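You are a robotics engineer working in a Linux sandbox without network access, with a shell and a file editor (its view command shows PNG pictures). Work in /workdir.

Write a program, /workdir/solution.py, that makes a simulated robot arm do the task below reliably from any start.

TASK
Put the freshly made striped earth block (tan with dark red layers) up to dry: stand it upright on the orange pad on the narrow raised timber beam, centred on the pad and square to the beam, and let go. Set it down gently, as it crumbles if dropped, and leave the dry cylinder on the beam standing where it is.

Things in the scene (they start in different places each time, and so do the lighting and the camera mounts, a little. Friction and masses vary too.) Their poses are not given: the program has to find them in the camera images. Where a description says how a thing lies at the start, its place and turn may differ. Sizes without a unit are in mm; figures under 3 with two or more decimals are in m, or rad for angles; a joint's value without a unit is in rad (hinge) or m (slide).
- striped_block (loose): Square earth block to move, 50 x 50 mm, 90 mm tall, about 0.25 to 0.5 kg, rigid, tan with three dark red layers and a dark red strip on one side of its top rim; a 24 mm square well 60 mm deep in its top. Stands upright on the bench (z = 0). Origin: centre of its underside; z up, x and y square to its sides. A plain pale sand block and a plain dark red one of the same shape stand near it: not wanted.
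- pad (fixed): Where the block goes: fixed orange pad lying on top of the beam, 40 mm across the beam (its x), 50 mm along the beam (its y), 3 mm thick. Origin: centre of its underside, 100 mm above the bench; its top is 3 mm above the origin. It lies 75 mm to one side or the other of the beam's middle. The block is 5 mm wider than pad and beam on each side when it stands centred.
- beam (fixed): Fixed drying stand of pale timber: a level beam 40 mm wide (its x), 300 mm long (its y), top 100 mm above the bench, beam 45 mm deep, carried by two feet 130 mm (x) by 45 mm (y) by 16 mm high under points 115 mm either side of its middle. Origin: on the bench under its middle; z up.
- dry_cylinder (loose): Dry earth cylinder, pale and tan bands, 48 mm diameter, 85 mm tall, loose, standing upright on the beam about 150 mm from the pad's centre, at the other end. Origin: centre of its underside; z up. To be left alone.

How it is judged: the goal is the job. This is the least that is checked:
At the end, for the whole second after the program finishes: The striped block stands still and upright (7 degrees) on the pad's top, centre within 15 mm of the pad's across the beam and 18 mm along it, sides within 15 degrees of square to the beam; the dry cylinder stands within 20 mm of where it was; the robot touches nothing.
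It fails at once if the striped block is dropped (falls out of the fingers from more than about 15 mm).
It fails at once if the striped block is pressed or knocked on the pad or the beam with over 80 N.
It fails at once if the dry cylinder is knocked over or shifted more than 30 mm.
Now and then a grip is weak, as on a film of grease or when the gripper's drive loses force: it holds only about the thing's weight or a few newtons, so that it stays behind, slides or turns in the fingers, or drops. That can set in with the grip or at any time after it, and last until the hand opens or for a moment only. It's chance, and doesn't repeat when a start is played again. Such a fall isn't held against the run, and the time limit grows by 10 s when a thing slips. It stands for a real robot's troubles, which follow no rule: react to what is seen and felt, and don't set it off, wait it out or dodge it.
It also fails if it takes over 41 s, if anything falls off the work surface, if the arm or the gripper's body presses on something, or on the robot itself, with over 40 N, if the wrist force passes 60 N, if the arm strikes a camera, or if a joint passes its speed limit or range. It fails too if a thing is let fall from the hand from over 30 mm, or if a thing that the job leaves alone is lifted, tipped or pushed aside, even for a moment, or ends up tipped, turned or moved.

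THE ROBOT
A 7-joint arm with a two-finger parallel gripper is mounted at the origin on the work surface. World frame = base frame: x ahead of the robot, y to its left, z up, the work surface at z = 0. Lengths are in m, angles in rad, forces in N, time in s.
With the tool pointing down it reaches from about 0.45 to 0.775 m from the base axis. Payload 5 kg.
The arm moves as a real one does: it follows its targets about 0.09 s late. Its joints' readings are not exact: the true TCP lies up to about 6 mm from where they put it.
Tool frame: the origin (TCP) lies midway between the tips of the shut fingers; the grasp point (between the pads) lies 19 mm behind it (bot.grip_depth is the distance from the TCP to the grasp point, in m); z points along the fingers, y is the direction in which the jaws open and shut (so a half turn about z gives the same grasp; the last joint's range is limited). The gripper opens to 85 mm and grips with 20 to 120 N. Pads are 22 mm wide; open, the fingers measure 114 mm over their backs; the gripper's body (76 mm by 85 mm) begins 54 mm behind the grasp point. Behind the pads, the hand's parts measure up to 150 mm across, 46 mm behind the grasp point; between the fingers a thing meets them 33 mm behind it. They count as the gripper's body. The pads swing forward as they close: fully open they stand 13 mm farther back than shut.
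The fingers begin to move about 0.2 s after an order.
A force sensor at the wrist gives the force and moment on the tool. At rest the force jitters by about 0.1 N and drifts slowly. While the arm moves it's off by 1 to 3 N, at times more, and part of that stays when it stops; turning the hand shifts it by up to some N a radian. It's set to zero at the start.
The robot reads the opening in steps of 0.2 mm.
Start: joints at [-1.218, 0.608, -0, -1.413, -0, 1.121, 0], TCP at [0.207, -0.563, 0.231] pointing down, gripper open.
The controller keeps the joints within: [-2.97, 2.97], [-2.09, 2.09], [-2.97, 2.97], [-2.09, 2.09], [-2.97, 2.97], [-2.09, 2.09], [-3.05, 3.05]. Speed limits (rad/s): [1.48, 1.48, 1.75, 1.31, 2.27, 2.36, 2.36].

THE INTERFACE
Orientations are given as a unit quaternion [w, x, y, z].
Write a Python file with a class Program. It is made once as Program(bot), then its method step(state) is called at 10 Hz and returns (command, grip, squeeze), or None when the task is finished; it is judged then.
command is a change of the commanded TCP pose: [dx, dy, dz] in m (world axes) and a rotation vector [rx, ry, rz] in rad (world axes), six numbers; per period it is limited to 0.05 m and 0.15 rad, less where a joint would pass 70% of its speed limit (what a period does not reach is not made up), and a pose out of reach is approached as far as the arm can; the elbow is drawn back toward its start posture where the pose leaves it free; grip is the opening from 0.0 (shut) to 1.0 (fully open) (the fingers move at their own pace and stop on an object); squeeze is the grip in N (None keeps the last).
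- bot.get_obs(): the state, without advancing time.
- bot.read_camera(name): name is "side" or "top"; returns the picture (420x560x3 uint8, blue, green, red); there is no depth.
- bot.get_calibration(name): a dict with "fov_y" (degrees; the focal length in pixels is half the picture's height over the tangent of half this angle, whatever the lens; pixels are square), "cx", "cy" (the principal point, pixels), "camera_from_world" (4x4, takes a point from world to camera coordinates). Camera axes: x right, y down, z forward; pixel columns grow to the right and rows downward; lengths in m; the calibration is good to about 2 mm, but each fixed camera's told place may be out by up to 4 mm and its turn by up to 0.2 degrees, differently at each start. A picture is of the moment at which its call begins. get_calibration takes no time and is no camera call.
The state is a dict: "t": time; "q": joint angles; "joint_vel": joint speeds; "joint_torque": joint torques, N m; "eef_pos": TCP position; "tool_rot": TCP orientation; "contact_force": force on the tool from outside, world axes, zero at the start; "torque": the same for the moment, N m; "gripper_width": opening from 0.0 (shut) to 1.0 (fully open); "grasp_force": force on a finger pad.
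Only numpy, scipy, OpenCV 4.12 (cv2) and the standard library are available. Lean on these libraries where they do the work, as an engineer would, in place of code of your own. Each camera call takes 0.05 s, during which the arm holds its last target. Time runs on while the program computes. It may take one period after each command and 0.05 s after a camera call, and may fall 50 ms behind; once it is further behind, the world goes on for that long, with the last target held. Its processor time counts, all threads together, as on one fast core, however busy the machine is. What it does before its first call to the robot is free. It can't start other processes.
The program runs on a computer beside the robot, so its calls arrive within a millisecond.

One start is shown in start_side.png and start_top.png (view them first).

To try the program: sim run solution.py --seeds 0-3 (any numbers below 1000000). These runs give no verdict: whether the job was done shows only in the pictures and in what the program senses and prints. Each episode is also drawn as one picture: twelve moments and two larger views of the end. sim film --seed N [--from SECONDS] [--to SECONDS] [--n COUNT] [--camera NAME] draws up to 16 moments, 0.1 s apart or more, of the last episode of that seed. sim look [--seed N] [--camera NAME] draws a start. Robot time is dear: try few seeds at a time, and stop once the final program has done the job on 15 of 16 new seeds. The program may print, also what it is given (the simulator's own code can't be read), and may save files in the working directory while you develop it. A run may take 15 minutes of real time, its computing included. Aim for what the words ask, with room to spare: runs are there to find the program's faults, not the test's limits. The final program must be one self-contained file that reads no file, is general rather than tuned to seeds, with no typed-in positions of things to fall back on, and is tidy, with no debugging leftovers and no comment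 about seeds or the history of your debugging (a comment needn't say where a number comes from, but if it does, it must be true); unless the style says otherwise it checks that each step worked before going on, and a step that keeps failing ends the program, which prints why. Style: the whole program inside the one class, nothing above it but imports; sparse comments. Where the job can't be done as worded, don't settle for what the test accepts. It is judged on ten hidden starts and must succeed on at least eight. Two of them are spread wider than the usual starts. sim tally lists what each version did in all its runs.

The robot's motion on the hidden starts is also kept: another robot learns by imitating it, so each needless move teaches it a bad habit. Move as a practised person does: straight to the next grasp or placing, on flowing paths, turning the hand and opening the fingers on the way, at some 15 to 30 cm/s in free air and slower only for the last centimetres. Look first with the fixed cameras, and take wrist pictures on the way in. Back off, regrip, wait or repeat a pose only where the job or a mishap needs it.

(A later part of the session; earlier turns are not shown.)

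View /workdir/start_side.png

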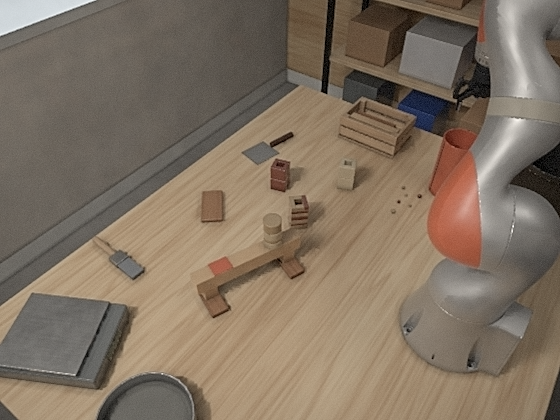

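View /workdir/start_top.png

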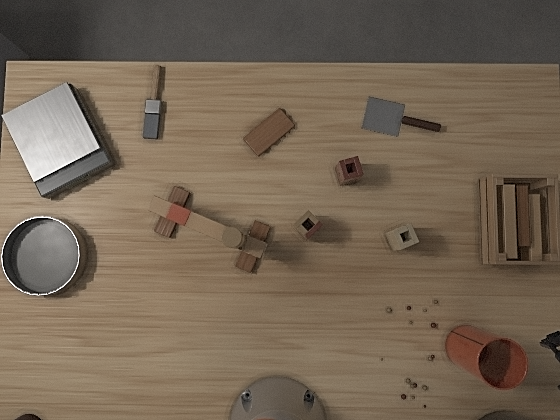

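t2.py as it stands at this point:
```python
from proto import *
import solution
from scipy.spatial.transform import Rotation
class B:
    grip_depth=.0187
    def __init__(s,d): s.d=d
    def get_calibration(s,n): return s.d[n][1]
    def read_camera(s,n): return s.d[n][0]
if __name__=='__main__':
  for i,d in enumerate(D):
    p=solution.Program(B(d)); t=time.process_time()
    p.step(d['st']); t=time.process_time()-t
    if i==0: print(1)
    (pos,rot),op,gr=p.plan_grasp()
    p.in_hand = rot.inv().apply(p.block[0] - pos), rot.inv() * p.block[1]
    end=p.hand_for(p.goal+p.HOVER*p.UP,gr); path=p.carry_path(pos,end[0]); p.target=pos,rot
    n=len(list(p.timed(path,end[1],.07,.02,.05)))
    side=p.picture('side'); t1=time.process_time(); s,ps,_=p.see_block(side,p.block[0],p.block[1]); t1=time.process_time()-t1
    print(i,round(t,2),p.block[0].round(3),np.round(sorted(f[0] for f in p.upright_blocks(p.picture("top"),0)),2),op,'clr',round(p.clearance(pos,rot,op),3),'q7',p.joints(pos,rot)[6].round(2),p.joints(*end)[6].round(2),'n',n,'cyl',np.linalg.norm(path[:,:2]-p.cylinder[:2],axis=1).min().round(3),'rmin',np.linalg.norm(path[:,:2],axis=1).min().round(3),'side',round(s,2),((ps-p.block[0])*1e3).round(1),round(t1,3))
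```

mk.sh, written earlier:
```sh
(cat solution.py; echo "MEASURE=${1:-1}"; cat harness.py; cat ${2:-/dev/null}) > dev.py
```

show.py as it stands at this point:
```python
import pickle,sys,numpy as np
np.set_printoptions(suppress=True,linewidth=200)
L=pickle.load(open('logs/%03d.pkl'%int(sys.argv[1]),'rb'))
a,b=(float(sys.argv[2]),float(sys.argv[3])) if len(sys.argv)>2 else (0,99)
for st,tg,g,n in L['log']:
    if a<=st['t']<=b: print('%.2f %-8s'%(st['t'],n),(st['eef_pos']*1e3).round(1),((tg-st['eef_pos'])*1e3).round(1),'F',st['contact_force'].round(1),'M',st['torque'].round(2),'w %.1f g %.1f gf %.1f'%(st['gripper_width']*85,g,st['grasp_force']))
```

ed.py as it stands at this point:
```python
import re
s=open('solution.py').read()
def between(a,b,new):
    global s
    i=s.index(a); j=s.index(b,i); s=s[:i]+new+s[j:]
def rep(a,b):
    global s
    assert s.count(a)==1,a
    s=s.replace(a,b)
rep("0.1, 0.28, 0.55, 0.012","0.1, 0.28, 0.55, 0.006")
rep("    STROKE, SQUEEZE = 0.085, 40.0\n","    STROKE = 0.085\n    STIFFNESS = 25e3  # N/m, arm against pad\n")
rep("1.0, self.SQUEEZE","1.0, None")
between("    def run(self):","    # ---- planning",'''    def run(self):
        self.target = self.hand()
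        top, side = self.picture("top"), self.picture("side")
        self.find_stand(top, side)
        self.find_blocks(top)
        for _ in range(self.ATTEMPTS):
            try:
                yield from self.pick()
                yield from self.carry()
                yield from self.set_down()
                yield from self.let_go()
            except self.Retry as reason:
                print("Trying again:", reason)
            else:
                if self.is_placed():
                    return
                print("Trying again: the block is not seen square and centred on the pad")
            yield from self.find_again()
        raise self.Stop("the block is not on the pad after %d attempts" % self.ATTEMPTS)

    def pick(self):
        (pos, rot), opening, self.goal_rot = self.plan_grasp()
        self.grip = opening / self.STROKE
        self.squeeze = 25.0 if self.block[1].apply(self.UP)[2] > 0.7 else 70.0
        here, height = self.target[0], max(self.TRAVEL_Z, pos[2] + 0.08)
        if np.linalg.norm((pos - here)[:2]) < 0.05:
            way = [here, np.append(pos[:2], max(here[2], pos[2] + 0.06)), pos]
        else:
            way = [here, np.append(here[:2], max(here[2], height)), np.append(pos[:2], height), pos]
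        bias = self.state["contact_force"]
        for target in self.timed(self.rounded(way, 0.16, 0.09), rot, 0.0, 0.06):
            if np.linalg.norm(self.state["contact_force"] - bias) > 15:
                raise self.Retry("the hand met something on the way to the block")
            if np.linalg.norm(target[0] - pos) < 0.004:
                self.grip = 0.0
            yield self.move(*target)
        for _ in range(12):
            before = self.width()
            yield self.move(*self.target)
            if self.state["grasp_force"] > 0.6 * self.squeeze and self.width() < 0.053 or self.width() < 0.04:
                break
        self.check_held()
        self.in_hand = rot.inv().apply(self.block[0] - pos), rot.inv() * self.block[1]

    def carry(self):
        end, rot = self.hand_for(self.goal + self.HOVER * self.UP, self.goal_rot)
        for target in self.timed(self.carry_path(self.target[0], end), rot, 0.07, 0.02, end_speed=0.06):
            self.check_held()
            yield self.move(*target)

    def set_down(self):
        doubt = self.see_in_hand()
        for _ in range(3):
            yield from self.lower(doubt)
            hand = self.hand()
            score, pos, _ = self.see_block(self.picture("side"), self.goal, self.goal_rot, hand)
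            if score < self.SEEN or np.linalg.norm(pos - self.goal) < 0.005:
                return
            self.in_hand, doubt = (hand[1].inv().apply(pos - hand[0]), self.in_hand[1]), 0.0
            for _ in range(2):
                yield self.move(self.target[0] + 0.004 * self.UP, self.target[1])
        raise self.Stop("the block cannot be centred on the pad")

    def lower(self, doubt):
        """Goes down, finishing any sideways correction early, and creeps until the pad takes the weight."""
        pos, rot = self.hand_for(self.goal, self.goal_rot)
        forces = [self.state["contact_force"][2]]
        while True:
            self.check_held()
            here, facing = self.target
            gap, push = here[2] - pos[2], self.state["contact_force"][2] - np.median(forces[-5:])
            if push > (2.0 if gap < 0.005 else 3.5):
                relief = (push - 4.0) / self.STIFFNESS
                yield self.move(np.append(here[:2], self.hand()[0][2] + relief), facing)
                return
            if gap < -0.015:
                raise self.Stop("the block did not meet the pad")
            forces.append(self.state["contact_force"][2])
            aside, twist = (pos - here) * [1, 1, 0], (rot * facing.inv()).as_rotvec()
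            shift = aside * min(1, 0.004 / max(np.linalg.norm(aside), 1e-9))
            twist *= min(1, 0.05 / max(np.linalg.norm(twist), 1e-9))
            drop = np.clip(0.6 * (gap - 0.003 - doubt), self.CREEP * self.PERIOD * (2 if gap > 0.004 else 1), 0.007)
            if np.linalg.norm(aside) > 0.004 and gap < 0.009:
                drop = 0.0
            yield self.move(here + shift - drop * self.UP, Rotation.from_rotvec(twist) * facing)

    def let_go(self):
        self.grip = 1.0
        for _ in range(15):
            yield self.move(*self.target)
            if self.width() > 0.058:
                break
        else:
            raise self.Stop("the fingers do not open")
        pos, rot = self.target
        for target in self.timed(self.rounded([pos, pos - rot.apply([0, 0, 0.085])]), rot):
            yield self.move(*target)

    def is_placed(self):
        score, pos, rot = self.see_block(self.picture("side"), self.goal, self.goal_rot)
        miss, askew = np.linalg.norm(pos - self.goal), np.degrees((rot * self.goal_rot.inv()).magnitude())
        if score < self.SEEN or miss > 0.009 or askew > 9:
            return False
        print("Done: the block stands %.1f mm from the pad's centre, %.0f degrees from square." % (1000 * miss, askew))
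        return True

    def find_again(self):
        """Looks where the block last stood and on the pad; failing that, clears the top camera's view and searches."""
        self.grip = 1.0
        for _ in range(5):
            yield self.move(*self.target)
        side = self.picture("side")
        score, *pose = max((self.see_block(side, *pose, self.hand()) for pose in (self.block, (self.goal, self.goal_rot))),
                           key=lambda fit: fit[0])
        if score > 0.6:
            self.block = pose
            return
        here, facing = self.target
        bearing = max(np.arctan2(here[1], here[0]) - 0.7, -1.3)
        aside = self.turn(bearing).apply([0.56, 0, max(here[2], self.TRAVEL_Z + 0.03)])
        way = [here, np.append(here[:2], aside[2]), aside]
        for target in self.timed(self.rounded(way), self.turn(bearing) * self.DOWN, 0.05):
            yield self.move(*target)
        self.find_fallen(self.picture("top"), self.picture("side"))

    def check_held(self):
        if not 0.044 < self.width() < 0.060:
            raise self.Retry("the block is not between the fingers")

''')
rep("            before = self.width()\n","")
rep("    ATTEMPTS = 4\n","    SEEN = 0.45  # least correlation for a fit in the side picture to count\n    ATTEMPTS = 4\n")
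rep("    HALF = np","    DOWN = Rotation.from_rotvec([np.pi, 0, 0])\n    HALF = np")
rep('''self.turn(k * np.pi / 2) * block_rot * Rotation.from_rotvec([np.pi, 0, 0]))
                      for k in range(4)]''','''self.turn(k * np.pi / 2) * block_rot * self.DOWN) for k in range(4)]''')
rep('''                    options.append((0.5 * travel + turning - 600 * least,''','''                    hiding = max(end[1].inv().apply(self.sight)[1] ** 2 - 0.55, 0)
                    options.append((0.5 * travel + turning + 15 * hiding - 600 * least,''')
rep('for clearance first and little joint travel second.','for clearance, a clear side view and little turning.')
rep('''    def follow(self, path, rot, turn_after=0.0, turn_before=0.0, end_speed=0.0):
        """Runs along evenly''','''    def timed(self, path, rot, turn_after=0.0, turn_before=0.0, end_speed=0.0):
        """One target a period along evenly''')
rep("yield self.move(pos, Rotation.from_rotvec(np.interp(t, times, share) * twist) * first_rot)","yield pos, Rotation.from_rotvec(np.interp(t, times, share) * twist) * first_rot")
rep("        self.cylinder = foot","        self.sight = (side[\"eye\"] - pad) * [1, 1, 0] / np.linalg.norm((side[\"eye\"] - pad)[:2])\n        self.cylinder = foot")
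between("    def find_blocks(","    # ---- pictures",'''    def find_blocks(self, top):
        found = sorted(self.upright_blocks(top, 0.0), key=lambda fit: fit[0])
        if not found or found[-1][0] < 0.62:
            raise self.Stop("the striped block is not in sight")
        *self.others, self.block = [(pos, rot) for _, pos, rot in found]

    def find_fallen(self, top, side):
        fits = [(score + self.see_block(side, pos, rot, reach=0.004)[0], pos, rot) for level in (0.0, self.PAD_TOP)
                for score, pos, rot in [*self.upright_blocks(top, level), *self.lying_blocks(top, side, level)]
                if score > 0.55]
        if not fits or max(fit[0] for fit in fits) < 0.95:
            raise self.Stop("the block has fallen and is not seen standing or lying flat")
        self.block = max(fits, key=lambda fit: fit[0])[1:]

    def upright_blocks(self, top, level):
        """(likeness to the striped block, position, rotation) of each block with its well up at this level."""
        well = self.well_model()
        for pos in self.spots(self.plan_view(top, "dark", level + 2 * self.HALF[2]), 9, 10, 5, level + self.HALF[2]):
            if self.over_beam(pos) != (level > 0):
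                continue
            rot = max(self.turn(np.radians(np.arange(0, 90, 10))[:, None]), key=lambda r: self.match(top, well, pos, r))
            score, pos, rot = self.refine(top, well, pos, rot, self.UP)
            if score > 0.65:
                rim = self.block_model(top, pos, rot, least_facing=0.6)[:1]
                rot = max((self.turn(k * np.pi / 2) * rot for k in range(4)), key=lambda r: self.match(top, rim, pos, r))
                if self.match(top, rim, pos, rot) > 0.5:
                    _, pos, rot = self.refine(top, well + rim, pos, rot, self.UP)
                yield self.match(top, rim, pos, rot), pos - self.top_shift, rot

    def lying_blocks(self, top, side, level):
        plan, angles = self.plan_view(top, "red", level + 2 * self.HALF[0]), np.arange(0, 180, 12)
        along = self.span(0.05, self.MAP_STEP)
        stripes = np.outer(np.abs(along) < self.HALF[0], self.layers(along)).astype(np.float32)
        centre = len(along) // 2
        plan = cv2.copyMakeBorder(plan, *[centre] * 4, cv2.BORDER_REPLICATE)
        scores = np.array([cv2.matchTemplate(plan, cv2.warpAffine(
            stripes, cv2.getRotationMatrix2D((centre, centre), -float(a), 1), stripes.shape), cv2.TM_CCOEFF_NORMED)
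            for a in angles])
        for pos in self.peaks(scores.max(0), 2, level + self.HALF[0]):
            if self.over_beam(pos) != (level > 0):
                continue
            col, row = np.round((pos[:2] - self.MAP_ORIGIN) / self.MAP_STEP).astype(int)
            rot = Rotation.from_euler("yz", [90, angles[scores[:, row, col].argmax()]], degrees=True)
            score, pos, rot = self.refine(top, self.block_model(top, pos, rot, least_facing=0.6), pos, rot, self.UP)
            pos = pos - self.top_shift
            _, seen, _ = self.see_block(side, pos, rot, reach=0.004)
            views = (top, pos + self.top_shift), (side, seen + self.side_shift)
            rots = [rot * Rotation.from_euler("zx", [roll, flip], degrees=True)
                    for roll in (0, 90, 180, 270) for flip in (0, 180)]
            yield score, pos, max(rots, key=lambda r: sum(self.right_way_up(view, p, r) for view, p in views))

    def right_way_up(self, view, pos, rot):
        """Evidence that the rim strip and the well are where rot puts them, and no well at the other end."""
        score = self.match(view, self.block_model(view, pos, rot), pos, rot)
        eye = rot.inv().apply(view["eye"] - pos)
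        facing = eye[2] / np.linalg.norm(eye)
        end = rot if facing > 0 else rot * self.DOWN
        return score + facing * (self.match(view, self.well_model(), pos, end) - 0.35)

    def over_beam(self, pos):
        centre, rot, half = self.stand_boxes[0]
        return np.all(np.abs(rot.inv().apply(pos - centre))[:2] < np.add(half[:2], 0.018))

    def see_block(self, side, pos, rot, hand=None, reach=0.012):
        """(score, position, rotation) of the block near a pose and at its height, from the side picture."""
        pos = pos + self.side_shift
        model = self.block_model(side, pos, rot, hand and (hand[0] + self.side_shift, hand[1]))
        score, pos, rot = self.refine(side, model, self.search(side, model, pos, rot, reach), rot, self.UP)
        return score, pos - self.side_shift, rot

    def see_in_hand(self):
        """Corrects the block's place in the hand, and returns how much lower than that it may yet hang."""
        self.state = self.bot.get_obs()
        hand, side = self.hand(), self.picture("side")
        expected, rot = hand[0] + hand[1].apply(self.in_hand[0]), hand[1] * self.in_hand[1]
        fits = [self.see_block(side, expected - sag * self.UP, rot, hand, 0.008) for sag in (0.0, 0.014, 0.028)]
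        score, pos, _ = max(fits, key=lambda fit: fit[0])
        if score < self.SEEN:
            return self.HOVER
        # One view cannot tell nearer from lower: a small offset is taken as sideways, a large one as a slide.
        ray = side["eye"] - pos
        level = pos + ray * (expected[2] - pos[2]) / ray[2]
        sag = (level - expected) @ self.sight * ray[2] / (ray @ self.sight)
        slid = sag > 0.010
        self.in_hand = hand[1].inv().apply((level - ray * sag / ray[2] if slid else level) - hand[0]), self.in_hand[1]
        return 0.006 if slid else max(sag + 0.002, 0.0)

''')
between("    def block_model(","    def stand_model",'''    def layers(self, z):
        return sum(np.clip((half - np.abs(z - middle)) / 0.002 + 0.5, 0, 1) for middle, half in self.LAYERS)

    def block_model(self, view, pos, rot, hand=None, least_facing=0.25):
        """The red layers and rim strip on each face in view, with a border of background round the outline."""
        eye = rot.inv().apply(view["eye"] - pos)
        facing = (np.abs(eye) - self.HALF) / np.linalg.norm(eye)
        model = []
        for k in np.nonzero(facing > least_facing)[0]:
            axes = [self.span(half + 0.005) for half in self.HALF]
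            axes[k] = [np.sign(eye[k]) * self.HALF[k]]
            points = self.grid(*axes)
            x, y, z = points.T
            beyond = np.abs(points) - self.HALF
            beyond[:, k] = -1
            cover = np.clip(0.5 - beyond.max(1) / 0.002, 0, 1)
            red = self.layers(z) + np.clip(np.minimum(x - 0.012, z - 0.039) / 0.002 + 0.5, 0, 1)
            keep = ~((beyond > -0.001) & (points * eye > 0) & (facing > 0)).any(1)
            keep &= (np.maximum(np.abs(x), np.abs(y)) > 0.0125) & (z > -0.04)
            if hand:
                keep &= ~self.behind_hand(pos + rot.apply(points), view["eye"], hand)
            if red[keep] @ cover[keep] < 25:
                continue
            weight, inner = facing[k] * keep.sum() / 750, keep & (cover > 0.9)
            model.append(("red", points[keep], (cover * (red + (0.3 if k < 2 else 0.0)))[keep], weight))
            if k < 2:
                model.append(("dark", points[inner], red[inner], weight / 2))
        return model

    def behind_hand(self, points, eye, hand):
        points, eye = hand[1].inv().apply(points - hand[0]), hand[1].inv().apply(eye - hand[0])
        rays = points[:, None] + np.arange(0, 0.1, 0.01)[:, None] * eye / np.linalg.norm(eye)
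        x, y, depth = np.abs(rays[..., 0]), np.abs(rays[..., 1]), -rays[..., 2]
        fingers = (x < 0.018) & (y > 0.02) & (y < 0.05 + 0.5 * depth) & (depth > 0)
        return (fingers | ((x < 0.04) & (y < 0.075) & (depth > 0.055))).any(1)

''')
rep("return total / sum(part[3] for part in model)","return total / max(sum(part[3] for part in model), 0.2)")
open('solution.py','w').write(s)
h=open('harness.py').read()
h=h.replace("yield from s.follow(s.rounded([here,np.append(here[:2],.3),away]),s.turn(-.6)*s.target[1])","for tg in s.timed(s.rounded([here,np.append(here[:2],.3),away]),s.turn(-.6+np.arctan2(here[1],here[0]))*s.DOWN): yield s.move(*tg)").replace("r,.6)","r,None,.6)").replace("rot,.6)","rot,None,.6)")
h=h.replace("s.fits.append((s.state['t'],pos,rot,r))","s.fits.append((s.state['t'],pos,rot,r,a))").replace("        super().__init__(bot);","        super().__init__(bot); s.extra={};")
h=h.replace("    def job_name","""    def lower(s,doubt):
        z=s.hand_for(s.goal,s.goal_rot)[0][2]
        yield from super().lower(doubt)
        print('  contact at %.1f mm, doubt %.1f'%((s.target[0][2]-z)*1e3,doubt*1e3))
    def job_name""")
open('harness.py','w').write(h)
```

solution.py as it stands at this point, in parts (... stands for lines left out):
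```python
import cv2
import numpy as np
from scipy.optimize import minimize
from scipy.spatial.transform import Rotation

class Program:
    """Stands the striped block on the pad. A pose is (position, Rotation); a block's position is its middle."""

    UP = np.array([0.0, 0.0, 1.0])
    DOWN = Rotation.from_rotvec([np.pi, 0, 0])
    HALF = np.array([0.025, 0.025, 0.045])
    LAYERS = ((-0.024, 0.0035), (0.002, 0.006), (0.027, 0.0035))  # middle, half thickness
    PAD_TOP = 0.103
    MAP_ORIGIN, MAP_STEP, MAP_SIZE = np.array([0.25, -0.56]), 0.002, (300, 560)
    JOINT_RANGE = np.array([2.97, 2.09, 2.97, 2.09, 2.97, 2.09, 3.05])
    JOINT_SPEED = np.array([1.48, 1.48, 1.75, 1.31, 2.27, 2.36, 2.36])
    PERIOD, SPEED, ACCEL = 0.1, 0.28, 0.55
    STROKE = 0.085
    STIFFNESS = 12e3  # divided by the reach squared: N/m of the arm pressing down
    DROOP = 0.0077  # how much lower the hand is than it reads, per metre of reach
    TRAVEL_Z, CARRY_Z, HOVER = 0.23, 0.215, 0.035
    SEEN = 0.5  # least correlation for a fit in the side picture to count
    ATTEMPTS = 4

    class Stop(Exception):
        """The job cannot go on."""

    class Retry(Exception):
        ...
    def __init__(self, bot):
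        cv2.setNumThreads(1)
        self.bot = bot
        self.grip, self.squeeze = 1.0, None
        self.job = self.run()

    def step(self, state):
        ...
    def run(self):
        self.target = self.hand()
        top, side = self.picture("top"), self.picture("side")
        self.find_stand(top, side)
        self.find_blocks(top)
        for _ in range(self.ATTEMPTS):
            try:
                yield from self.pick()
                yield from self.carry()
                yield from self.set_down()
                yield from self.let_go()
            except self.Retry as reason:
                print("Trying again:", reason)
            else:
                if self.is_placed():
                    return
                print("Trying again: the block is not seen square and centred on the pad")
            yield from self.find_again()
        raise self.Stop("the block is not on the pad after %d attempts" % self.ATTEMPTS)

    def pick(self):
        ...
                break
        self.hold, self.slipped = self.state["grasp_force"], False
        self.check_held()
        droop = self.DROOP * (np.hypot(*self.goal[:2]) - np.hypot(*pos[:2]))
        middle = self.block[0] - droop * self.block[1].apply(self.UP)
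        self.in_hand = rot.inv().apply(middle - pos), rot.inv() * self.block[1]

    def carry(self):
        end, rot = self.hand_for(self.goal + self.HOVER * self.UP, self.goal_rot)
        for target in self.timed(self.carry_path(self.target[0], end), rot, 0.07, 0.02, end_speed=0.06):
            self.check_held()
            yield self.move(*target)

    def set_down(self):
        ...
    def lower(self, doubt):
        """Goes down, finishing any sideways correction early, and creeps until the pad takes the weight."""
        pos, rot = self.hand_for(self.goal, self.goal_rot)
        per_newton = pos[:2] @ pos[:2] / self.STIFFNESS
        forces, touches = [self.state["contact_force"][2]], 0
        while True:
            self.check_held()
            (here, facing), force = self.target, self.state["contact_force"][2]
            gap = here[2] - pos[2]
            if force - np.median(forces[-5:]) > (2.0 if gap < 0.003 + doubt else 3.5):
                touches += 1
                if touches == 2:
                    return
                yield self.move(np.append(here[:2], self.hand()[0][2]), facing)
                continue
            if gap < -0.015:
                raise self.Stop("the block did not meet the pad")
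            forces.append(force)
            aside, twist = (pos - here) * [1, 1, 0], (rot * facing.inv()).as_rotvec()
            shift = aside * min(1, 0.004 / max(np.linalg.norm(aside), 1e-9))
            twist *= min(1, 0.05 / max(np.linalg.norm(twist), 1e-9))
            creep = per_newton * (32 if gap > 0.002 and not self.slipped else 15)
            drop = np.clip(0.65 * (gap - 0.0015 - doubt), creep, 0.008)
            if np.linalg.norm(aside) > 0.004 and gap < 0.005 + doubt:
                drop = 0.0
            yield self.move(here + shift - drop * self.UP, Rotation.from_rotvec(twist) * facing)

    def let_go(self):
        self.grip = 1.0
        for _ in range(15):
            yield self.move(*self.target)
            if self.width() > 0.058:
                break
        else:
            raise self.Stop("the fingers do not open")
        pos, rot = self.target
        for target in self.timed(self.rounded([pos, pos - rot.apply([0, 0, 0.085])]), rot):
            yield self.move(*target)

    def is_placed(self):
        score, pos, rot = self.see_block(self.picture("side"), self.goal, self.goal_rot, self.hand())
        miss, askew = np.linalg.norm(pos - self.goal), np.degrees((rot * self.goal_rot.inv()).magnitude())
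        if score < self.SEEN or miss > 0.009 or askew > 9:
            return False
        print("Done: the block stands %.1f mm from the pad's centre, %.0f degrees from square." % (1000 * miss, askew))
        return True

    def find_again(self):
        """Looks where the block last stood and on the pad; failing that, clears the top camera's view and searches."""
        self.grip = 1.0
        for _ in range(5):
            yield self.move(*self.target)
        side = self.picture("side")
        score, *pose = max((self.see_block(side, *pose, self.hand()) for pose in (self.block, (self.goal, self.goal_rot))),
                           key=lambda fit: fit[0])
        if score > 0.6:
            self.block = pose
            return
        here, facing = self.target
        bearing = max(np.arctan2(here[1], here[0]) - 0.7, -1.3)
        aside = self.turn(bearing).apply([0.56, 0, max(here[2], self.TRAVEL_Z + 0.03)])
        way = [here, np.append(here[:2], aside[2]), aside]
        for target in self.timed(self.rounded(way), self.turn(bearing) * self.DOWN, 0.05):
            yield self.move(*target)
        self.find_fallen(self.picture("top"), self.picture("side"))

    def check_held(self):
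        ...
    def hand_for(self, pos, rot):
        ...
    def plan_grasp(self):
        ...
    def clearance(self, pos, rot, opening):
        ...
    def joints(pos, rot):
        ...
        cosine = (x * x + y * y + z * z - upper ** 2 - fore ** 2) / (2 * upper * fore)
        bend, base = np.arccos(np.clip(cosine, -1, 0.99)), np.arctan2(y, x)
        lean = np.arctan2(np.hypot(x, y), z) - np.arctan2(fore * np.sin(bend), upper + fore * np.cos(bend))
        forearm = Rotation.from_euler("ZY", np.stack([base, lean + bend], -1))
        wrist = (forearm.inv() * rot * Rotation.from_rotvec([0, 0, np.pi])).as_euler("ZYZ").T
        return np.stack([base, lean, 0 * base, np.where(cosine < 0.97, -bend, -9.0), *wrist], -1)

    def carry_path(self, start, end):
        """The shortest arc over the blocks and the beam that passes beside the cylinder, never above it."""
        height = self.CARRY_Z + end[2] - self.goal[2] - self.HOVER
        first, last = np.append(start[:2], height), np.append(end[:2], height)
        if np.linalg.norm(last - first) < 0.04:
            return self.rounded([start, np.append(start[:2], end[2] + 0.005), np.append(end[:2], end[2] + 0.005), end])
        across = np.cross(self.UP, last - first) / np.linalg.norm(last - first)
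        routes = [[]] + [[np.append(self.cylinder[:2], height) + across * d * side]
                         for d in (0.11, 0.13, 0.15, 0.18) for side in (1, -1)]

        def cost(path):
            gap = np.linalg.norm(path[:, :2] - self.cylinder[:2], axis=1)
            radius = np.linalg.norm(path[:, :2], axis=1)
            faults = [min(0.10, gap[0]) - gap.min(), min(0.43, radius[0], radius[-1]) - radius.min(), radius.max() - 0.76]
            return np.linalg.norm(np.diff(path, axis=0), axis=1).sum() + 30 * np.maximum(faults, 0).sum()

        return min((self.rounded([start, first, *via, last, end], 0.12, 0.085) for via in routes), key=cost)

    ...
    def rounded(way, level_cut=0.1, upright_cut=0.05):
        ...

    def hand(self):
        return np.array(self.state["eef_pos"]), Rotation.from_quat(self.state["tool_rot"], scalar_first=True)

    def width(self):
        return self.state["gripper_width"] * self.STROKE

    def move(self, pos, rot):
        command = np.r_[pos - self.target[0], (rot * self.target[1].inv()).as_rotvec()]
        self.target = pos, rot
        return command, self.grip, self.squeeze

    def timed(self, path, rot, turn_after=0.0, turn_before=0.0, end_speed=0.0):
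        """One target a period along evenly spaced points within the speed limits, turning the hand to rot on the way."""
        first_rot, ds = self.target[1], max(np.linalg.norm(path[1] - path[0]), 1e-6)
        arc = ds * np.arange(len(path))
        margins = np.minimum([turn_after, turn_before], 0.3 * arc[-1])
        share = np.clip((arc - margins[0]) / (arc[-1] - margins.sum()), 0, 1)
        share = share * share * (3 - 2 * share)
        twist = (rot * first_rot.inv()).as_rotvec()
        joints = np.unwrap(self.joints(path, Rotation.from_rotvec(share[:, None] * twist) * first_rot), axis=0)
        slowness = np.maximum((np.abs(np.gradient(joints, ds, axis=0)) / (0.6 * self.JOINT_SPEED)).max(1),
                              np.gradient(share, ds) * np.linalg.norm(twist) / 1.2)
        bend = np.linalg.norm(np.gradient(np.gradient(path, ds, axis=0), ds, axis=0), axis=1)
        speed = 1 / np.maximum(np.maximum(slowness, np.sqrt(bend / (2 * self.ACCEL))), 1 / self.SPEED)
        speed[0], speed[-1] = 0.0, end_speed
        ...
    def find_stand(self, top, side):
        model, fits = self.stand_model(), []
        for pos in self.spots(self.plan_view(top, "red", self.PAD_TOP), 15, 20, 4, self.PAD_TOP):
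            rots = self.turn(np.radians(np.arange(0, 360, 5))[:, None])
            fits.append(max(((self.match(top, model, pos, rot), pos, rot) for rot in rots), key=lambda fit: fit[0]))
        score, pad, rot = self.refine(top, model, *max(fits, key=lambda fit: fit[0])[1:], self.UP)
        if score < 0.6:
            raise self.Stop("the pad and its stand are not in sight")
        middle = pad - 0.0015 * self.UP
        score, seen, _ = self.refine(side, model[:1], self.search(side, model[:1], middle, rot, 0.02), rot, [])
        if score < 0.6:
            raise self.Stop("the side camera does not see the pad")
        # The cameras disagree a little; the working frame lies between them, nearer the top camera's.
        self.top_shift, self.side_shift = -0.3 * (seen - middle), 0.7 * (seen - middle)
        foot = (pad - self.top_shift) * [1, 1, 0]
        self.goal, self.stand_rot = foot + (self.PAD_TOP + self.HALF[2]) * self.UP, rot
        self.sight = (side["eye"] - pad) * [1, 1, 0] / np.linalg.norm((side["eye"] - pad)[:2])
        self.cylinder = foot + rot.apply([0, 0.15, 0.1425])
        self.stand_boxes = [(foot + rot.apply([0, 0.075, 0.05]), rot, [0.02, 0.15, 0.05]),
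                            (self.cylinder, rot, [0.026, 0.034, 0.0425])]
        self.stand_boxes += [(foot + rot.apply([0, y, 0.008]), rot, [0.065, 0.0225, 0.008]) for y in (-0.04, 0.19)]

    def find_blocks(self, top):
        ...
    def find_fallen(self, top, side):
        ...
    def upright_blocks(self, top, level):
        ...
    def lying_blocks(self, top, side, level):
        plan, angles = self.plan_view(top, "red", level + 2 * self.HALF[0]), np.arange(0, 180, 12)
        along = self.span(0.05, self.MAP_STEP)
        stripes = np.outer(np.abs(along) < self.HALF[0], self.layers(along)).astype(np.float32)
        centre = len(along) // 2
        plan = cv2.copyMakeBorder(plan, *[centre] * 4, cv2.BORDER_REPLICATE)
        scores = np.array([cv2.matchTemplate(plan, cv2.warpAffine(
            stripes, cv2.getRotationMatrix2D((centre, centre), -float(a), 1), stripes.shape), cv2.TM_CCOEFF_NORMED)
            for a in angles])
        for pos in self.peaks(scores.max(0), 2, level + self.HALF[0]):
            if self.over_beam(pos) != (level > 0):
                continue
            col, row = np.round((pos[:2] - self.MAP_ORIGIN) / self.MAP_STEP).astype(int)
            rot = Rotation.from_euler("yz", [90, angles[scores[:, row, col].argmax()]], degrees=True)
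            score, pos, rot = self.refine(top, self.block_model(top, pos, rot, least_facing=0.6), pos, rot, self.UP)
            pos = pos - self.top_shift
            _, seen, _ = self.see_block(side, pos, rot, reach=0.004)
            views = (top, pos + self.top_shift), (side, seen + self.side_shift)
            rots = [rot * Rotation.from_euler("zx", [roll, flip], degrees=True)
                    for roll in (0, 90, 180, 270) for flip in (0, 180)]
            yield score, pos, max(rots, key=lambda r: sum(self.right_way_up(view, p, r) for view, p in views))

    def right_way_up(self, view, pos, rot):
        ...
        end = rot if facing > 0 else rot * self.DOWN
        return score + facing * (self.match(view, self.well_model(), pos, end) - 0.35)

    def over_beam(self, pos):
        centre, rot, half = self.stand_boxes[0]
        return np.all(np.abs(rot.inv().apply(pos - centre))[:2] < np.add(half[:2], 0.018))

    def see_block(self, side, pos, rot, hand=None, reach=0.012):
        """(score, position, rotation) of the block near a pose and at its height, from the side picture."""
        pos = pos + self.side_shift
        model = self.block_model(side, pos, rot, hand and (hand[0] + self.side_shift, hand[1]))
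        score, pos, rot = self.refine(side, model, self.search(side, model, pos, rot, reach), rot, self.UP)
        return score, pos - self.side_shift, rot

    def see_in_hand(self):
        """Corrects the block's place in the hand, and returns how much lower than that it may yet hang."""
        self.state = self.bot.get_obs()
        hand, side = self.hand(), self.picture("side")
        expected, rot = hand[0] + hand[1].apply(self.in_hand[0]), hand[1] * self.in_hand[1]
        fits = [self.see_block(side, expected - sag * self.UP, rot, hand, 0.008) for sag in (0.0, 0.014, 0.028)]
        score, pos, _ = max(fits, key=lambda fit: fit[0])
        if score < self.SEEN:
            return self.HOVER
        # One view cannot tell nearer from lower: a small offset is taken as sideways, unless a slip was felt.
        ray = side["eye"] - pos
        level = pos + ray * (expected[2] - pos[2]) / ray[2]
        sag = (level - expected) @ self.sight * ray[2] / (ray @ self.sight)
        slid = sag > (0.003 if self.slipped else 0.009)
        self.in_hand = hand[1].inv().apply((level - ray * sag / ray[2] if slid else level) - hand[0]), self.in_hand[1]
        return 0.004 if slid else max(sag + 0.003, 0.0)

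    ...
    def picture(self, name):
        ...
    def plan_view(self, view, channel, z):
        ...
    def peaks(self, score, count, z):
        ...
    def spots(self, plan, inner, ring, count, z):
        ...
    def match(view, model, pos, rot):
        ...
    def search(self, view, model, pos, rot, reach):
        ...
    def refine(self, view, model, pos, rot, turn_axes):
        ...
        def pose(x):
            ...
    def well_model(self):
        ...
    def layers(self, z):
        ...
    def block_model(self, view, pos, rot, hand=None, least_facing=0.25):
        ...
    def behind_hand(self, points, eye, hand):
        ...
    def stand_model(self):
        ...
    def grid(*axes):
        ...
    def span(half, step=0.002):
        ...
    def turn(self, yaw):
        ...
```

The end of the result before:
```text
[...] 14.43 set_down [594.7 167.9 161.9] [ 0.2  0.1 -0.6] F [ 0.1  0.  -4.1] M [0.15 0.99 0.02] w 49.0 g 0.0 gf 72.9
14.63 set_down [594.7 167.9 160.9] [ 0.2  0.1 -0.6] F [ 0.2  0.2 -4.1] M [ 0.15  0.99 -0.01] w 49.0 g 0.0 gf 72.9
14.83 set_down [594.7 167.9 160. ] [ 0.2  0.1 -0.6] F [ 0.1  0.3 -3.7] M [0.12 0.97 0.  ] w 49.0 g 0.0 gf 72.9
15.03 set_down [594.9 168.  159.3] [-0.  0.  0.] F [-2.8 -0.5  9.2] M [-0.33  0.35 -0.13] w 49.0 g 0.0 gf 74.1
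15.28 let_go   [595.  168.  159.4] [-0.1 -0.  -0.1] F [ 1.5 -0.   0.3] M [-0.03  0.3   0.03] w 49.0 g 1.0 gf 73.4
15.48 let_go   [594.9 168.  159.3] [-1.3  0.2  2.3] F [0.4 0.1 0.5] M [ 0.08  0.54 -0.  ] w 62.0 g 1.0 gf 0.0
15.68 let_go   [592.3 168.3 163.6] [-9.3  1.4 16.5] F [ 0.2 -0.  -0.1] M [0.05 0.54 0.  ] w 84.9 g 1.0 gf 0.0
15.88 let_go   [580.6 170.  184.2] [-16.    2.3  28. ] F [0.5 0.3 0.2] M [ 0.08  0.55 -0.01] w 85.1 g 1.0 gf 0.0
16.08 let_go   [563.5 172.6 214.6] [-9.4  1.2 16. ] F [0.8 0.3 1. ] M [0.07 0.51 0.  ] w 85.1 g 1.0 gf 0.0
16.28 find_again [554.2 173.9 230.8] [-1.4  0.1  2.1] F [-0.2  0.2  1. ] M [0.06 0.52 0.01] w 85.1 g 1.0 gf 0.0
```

```bash
cd /workdir; cat > t6.py <<'E'
from t2 import *
for k in range(2,19):
    L=pickle.load(open('logs/%03d.pkl'%k,'rb')); p=solution.Program(None); p.side_shift=L['side_shift']
    F=[f for f in L['fits'] if len(f[4])==2]
    t,pos,rot,r,a=F[0]; hand=a[0]
    v=min((x for x in L['pics'] if x[1]=='side'),key=lambda x:abs(x[0]-t))[2]
    q=r[1]+p.side_shift; m=p.block_model(v,q,rot,(hand[0]+p.side_shift,hand[1])); y=hand[1].apply([0,1,0])
    s0=p.refine(v,m,q,rot,p.UP)[0]
    o=[]
    for t0 in (-.15,0,.15):
        s,q2,r2=p.refine(v,m,q,Rotation.from_rotvec(y*t0)*rot,[y]); o.append((round(s,2),round(np.degrees((r2*rot.inv()).as_rotvec()@y),1)))
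    sight=(v['eye']-q)*[1,1,0]
    print(k,round(s0,2),o,'y.sight %.2f'%(y@sight/np.linalg.norm(sight)))
for i,d in enumerate(D):
    p=solution.Program(B(d)); p.step(d['st']); s,q,r=p.see_block(p.picture('side'),p.goal,p.goal_rot); print(round(s,2),round(np.linalg.norm(q-p.goal)*1e3),end=' | ')
E
python3 t6.py | sed 's/np.float64//g'
```

```text
2 0.58 [((0.65), (3.4)), ((0.65), (3.4)), ((0.65), (3.6))] y.sight 0.46
3 0.8 [((0.83), (2.1)), ((0.83), (2.5)), ((0.83), (2.4))] y.sight -0.32
4 0.62 [((0.67), (3.5)), ((0.67), (3.6)), ((0.67), (3.5))] y.sight -0.70
5 0.75 [((0.78), (2.5)), ((0.78), (2.4)), ((0.78), (2.5))] y.sight -0.58
6 0.64 [((0.69), (2.4)), ((0.69), (2.5)), ((0.69), (2.4))] y.sight -0.53
7 0.84 [((0.85), (1.5)), ((0.85), (1.4)), ((0.85), (1.4))] y.sight 0.64
8 0.84 [((0.85), (1.3)), ((0.85), (1.4)), ((0.85), (1.3))] y.sight 0.64
9 0.74 [((0.8), (3.1)), ((0.8), (3.0)), ((0.8), (3.0))] y.sight -0.37
10 0.68 [((0.7), (1.1)), ((0.7), (1.2)), ((0.7), (1.2))] y.sight 0.61
11 0.76 [((0.77), (1.2)), ((0.77), (1.2)), ((0.77), (1.2))] y.sight 0.59
12 0.73 [((0.77), (2.4)), ((0.77), (2.2)), ((0.77), (2.5))] y.sight -0.32
13 0.73 [((0.77), (2.3)), ((0.77), (2.4)), ((0.77), (2.4))] y.sight -0.23
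14 0.6 [((0.66), (3.1)), ((0.66), (3.0)), ((0.41), (11.4))] y.sight -0.30
15 0.59 [((0.62), (2.1)), ((0.62), (2.1)), ((0.62), (2.2))] y.sight -0.56
16 0.81 [((0.83), (2.3)), ((0.83), (2.2)), ((0.83), (2.1))] y.sight 0.45
17 0.73 [((0.77), (2.7)), ((0.77), (2.8)), ((0.77), (2.6))] y.sight -0.20
18 0.61 [((0.62), (3.0)), ((0.62), (3.2)), ((0.62), (3.2))] y.sight -0.57
0.19 10 | 0.38 54 | 0.39 59 | 0.1 16 | 0.3 10 | 0.38 51 | 0.24 19 | 0.33 32 | 0.27 20 | 0.42 44 | 0.17 9 | 0.3 19 | 0.38 16 | 0.35 19 | 0.27 38 | 0.26 24 |
```

```bash
cd /workdir; cat > t7.py <<'E'
from t2 import *
from scipy.optimize import minimize
C=[]
for k in range(2,18):
    L=pickle.load(open('logs/%03d.pkl'%k,'rb'))
    t,pos,rot,r,a=L['fits'][-1]; v=min((x for x in L['pics'] if x[1]=='side'),key=lambda x:abs(x[0]-t))[2]
    C.append((v,r[1]+L['side_shift'],r[2],(a[0][0]+L['side_shift'],a[0][1])))
p=solution.Program(None)
def f(x):
    p.LAYERS=x.reshape(3,2)*1e-3; 
    return -np.mean([p.refine(v,p.block_model(v,q,r,h),q,r,[])[0] for v,q,r,h in C])
x0=np.array(p.LAYERS).ravel()*1e3; print(f(x0))
R=minimize(f,x0,method='Nelder-Mead',options=dict(initial_simplex=np.vstack([x0,x0+np.eye(6)]),maxfev=160)); print(R.x.round(1),R.fun)
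E
python3 t7.py
```

```text
-0.7971096974346135
[-22.9   2.8   2.1   6.   26.9   3.2] -0.8103297657818349
```

```bash
cd /workdir; cat > ed4.py <<'E'
exec(open('ed.py').read().split('rep("0.1,')[0])
rep("((-0.024, 0.0035), (0.002, 0.006), (0.027, 0.0035))","((-0.023, 0.003), (0.002, 0.006), (0.027, 0.003))")
rep("SEEN = 0.5","SEEN = 0.45")
rep("        self.job = self.run()\n","        self.command, self.pace = np.zeros((2, 3)), np.zeros(2)\n        self.job = self.run()\n")
between("        for _ in range(self.ATTEMPTS):","    def carry(",'''        for attempt in range(1, self.ATTEMPTS + 1):
            try:
                if not self.on_pad(*self.block):
                    yield from self.pick()
                    yield from self.carry()
                    yield from self.set_down()
                yield from self.let_go()
                self.check_placed()
                return
            except self.Retry as reason:
                print("Attempt %d failed: %s." % (attempt, reason))
            if attempt < self.ATTEMPTS:
                yield from self.find_again()
        raise self.Stop("the block is not on the pad after %d attempts" % self.ATTEMPTS)

    def pick(self):
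        (pos, rot), opening, self.goal_rot = self.plan_grasp()
        self.grip = opening / self.STROKE
        self.squeeze = 25.0 if self.block[1].apply(self.UP)[2] > 0.7 else 70.0
        bias = self.state["contact_force"]
        for target in self.timed(self.approach_path(pos, rot), rot, 0.04 * (self.target[0][2] < 0.2), 0.06):
            if np.linalg.norm(self.state["contact_force"] - bias) > 15:
                yield self.move(self.hand()[0] + 0.02 * self.UP, self.target[1])
                raise self.Retry("the hand met something on the way to the block")
            if np.linalg.norm(target[0] - pos) < 0.004:
                self.grip = 0.0
            yield self.move(*target)
        closed_for = 0
        for _ in range(15):
            yield self.move(*self.target)
            closed_for += self.width() < 0.053
            if closed_for > (0 if self.state["grasp_force"] > 0.8 * self.squeeze else 2):
                break
        self.hold, self.slipped = self.state["grasp_force"], False
        self.check_held()
        if self.hold < 0.5 * self.squeeze:
            raise self.Retry("the grip is too weak to lift with")
        droop = self.DROOP * (np.hypot(*self.goal[:2]) - np.hypot(*pos[:2]))
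        middle = self.block[0] - droop * self.block[1].apply(self.UP)
        pos, rot = self.hand()
        self.in_hand = rot.inv().apply(middle - pos), rot.inv() * self.block[1]

''')
rep("            if np.linalg.norm(aside) > 0.004 and gap < 0.005 + doubt:\n                drop = 0.0\n","            if (np.linalg.norm(aside) > 0.004 or np.linalg.norm(twist) > 0.04) and gap < 0.005 + doubt:\n                drop = 0.0\n")
between("        pos, rot = self.target\n        for target in self.timed(self.rounded([pos, pos -","    def find_again",'''        pos, rot = self.target
        if np.linalg.norm(pos - self.goal) < 0.07:
            for target in self.timed(self.rounded([pos, pos - rot.apply([0, 0, 0.085])]), rot):
                yield self.move(*target)

    def check_placed(self):
        self.block = self.goal, self.goal_rot
        score, pos, rot = self.see_block(self.picture("side"), *self.block, self.hand())
        if score < self.SEEN or not self.on_pad(pos, rot):
            self.block = self.goal + 0.0, self.goal_rot
            raise self.Retry("the block is not seen square and centred on the pad")
        print("Done: the block stands %.1f mm from the pad's centre." % (1000 * np.linalg.norm(pos - self.goal)))

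    def on_pad(self, pos, rot):
        askew = min((self.turn(k * np.pi / 2) * self.stand_rot * rot.inv()).magnitude() for k in range(4))
        return np.linalg.norm(pos - self.goal) < 0.007 and askew < np.radians(7)

''')
rep("""        self.block = self.goal, self.goal_rot
        score, pos, rot = self.see_block(self.picture("side"), *self.block, self.hand())
""","""        score, pos, rot = self.see_block(self.picture("side"), self.goal, self.goal_rot, self.hand())
""")
rep("            self.block = self.goal + 0.0, self.goal_rot\n","")
rep("""        score, *pose = max((self.see_block(side, *pose, self.hand()) for pose in (self.block, (self.goal, self.goal_rot))),
                           key=lambda fit: fit[0])
        if score > 0.6:
            self.block = pose
            return
""","""        for pos, rot in self.block, (self.goal, self.goal_rot):
            score, *seen = self.see_block(side, pos, rot, self.hand())
            if score > 0.55 and np.linalg.norm(seen[0] - pos) < 0.015:
                self.block = tuple(seen)
                self.goal_rot = seen[1] if self.on_pad(*seen) else self.goal_rot
                return
""")
rep("                self.goal_rot = seen[1] if self.on_pad(*seen) else self.goal_rot\n","")
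rep("""                if not self.on_pad(*self.block):
                    yield from self.pick()
""","""                if self.on_pad(*self.block):
                    self.goal_rot = self.block[1]
                else:
                    yield from self.pick()
""")
rep("    def carry_path(",'''    def approach_path(self, pos, rot):
        here, facing = self.target
        aside, turning = np.linalg.norm((pos - here)[:2]), (rot * facing.inv()).magnitude()
        if aside < 0.012 and turning < 0.2:
            return self.rounded([here, pos])
        height = max(here[2], pos[2] + 0.08, self.TRAVEL_Z if aside > 0.05 else 0.0)
        return self.rounded([here, np.append(here[:2], height), np.append(pos[:2], height), pos], 0.16, 0.09)

    def carry_path(''')
between("    def move(","    def timed",'''    def move(self, pos, rot):
        """The command that takes the target to this pose, plus whatever the controller cut from earlier ones."""
        lost = self.between(self.hand(), self.target) - 0.75 * self.command
        lost[np.linalg.norm(lost, axis=1) < self.pace + [0.002, 0.02]] = 0
        self.command = self.between(self.target, (pos, rot)) + lost
        self.pace = np.maximum(np.linalg.norm(self.command, axis=1), 0.5 * self.pace)
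        self.target = pos, rot
        return self.command.ravel(), self.grip, self.squeeze

    @staticmethod
    def between(first, second):
        return np.array([second[0] - first[0], (second[1] * first[1].inv()).as_rotvec()])

''')
between("        fits = [self.see_block(side, expected","        # One view",'''        fits = [self.see_block(side, expected - sag * self.UP, rot, hand, 0.008) for sag in (0.0, 0.014, 0.028)]
        score, pos, _ = max(fits, key=lambda fit: fit[0])
        jaws = hand[1].apply([0, 1, 0])
        tilts = (-0.2, 0.0, 0.2) if self.slipped or score < self.SEEN else (0.0,)
        tilted = max((self.see_block(side, pos, Rotation.from_rotvec(tilt * jaws) * rot, hand, 0.004, jaws) for tilt in tilts),
                     key=lambda fit: fit[0])
        if (tilted[2] * rot.inv()).magnitude() > np.radians(5) and tilted[0] > score + 0.05:
            (score, pos, rot), self.slipped = tilted, True
        if score < self.SEEN:
            return self.HOVER
''')
rep("""        self.in_hand = hand[1].inv().apply((level - ray * sag / ray[2] if slid else level) - hand[0]), self.in_hand[1]
""","""        pos = level - ray * sag / ray[2] if slid else level
        self.in_hand = hand[1].inv().apply(pos - hand[0]), hand[1].inv() * rot
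""")
rep("hand=None, reach=0.012):","hand=None, reach=0.012, axis=UP):")
rep("self.search(side, model, pos, rot, reach), rot, self.UP)","self.search(side, model, pos, rot, reach), rot, axis)")
open('solution.py','w').write(s)
E
python3 ed4.py; python3 t6.py | sed 's/np.float64//g' | awk '{print $1,$2,$5,$6}' | tr '\n' ' '; sh mk.sh 0; sim run dev.py --seeds 100-107 | grep -v -e drawn -e printed | sed 's/(forces.*limit)//'
```

```text
2 0.59 ((0.64), (3.1)), 3 0.81 ((0.83), (1.5)), 4 0.65 ((0.68), (3.1)), 5 0.77 ((0.78), (1.8)), 6 0.67 ((0.7), (1.8)), 7 0.86 ((0.86), (0.7)), 8 0.86 ((0.86), (0.8)), 9 0.77 ((0.8), (2.5)), 10 0.7 ((0.7), (0.7)), 11 0.77 ((0.78), (0.7)), 12 0.75 ((0.77), (1.8)), 13 0.75 ((0.76), (1.8)), 14 0.61 ((0.65), (2.6)), 15 0.6 ((0.62), (2.0)), 16 0.82 ((0.83), (1.4)), 17 0.74 ((0.76), (2.0)), 18 0.61 ((0.61), (1.5)), 0.2 11 54 | seed 100: ran (9.5 s, 0.05 s of it while the program computed)
  peaks : {'wrist_N': 11.12, 'joint_speed': 0.42}
      t=5.5 see 0.79 [-0.8 -3.4  0. ] [0.  0.  0.1]
      t=5.5 see 0.81 [  8.9 -12.2   0. ] [-0.   0.   0.6]
      t=5.5 see 0.19 [ 0.3 -8.6  0. ] [-0.   0.   0.4]
      t=5.5 see 0.84 [ 0.4 -0.4  0. ] [-0.4 -1.  -0. ]
      contact at -0.3 mm, doubt 1.7 slipped False r 0.46->0.58
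      t=7.0 see 0.80 [-0.9  0.5  0. ] [ 0.   0.  -0.1]
      t=8.2 see 0.86 [-0.7  1.   0. ] [0.  0.  0.8]
    Done: the block stands 1.2 mm from the pad's centre.
      finished t=8.2
      log 22
seed 101: ran (9.05 s)
  peaks : {'wrist_N': 7.35, 'joint_speed': 0.48}
      t=5.2 see 0.83 [3.1 0.1 0. ] [-0.  -0.   0.7]
      t=5.2 see 0.80 [ 13.7 -11.    0. ] [ 0. -0. -0.]
      t=5.2 see 0.21 [ 5.2 -2.3  0. ] [-0.  -0.  -0.8]
      t=5.2 see 0.83 [-0.  -0.2  0. ] [-0.6 -0.1  0. ]
      contact at -0.4 mm, doubt 1.2 slipped False r 0.44->0.63
      t=6.5 see 0.82 [-0.7  0.1  0. ] [0.  0.  0.8]
      t=7.7 see 0.84 [-0.3  0.2  0. ] [0.  0.  0.5]
    Done: the block stands 0.4 mm from the pad's centre.
      finished t=7.7
      log 21
seed 102: ran (9.45 s)
  peaks : {'wrist_N': 10.64, 'joint_speed': 0.5}
      t=5.3 see 0.76 [ 4. -2.  0.] [ 0.  -0.   0.3]
      t=5.3 see 0.72 [ 11.3 -11.8   0. ] [-0.  -0.  -0.7]
      t=5.3 see 0.17 [ 4.9 -3.8  0. ] [ 0.  -0.   0.3]
      t=5.3 see 0.77 [-0.2 -0.5  0. ] [-1.4  0.3  0. ]
      contact at -0.2 mm, doubt 0.0 slipped False r 0.57->0.45
      t=7.0 see 0.80 [-1.1 -0.1  0. ] [ 0.   0.  -0.2]
      t=8.1 see 0.78 [-0.3  0.1  0. ] [0.  0.  0.3]
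    Done: the block stands 0.3 mm from the pad's centre.
      finished t=8.1
      log 19
seed 103: ran (10.03 s, 0.08 s of it while the program computed)
  peaks : {'wrist_N': 5.63, 'joint_speed': 0.6}
      t=6.4 see 0.78 [2.  0.4 0. ] [-0.   0.  -0.6]
      t=6.4 see 0.73 [11.8 -6.5  0. ] [-0.   0.  -0.7]
      t=6.4 see 0.26 [ 3.6 -1.1  0. ] [ 0. -0. -1.]
      t=6.4 see 0.78 [ 0.2 -0.   0. ] [-0.3 -0.1  0. ]
      contact at -0.1 mm, doubt 1.4 slipped False r 0.63->0.69
      t=7.5 see 0.75 [-0.5 -0.2  0. ] [ 0.   0.  -0.3]
      t=8.7 see 0.77 [-0.1 -0.2  0. ] [0. 0. 0.]
    Done: the block stands 0.3 mm from the pad's centre.
      finished t=8.7
      log 20
seed 104: ran (1.46 s, 0.06 s of it while the program computed)
  peaks : {'wrist_N': 0.03, 'joint_speed': 0.0}
    STOP the block lies where the hand cannot take it
      finished t=0.0
      log 23
seed 105: ran (20.79 s, 0.19 s of it while the program computed)
  peaks : {'wrist_N': 8.58, 'joint_speed': 0.37}
      t=6.3 see 0.74 [9.9 5.  0. ] [ 0.   0.  -0.1]
      t=6.3 see 0.14 [ 3. 11.  0.] [0.  0.  1.1]
      t=6.3 see 0.24 [-13.6  27.    0. ] [ 0.   0.  -7.2]
      t=6.3 see 0.75 [0.5 0.1 0. ] [ 0.  -0.6 -0. ]
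      contact at -0.2 mm, doubt 0.0 slipped False r 0.67->0.57
      t=7.7 see 0.65 [ 13.1 -12.4   0. ] [ 0.   0.  -0.4]
      contact at -0.1 mm, doubt 0.0 slipped False r 0.67->0.57
      t=9.1 see 0.80 [-0.1  2.1  0. ] [0.  0.  0.9]
      t=10.2 see 0.74 [-14.   12.4   0. ] [0.  0.  0.9]
    Attempt 1 failed: the block is not seen square and centred on the pad.
      t=10.8 see 0.28 [  5.3 -14.6   0. ] [0.  0.  9.7]
      t=10.8 see 0.79 [-14.1  12.3   0. ] [ 0.  0. -0.]
      t=12.8 see 0.36 [  8.  -11.5   0. ] [ 0.   0.  -2.8]
      t=12.8 see 0.22 [-3.7  4.8  0. ] [  0.    0.  -17.2]
      t=12.8 see 0.79 [0.5 0.7 0. ] [ 0.   0.  -0.6]
      t=16.3 see 0.67 [0.2 4.8 0. ] [-0.   0.   0.1]
      t=16.3 see 0.71 [ 8.5 -2.3  0. ] [ 0.  -0.  -0.5]
      t=16.3 see 0.13 [0.9 3.5 0. ] [-0.  -0.   1.1]
      t=16.3 see 0.71 [ 0.4 -0.1  0. ] [ 0.  -0.8 -0. ]
      contact at 0.1 mm, doubt 7.3 slipped False r 0.56->0.57
      t=18.3 see 0.70 [ 0.8 -0.2  0. ] [0.  0.  1.8]
      t=19.4 see 0.74 [ 0.6 -0.9  0. ] [0. 0. 1.]
    Done: the block stands 1.1 mm from the pad's centre.
      finished t=19.4
      log 26
seed 106: ran (9.61 s, 0.06 s of it while the program computed)
  peaks : {'wrist_N': 11.52, 'joint_speed': 0.59}
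      t=5.8 see 0.67 [1.1 0.4 0. ] [0.  0.  1.5]
      t=5.8 see 0.68 [12.5 -9.1  0. ] [-0.   0.   1.1]
      t=5.8 see 0.14 [ 3.2 -2.2  0. ] [-0.  -0.   0.8]
      t=5.8 see 0.74 [ 0.6 -0.7  0. ] [-0.1 -2.1 -0. ]
      contact at -0.3 mm, doubt 2.9 slipped False r 0.49->0.69
      t=7.1 see 0.73 [-0.4 -0.2  0. ] [0.  0.  1.3]
      t=8.3 see 0.79 [-0.2 -0.8  0. ] [0.  0.  0.5]
    Done: the block stands 0.9 mm from the pad's centre.
      finished t=8.3
      log 24
seed 107: ran (10.05 s)
  peaks : {'wrist_N': 6.79, 'joint_speed': 0.49}
      t=6.2 see 0.77 [ 2.7 -1.1  0. ] [-0.   0.   0.1]
      t=6.2 see 0.78 [11.3 -9.3  0. ] [-0.   0.  -0.3]
      t=6.2 see 0.20 [ 5.3 -2.8  0. ] [-0.   0.  -0.2]
      t=6.2 see 0.81 [ 0.1 -0.4  0. ] [-0.9 -0.2  0. ]
      contact at -0.1 mm, doubt 0.5 slipped False r 0.64->0.55
      t=7.5 see 0.79 [-0.4 -1.   0. ] [0. 0. 0.]
      t=8.7 see 0.83 [ 0.  -0.7  0. ] [0.  0.  0.6]
    Done: the block stands 0.7 mm from the pad's centre.
      finished t=8.7
      log 25
8 run
```

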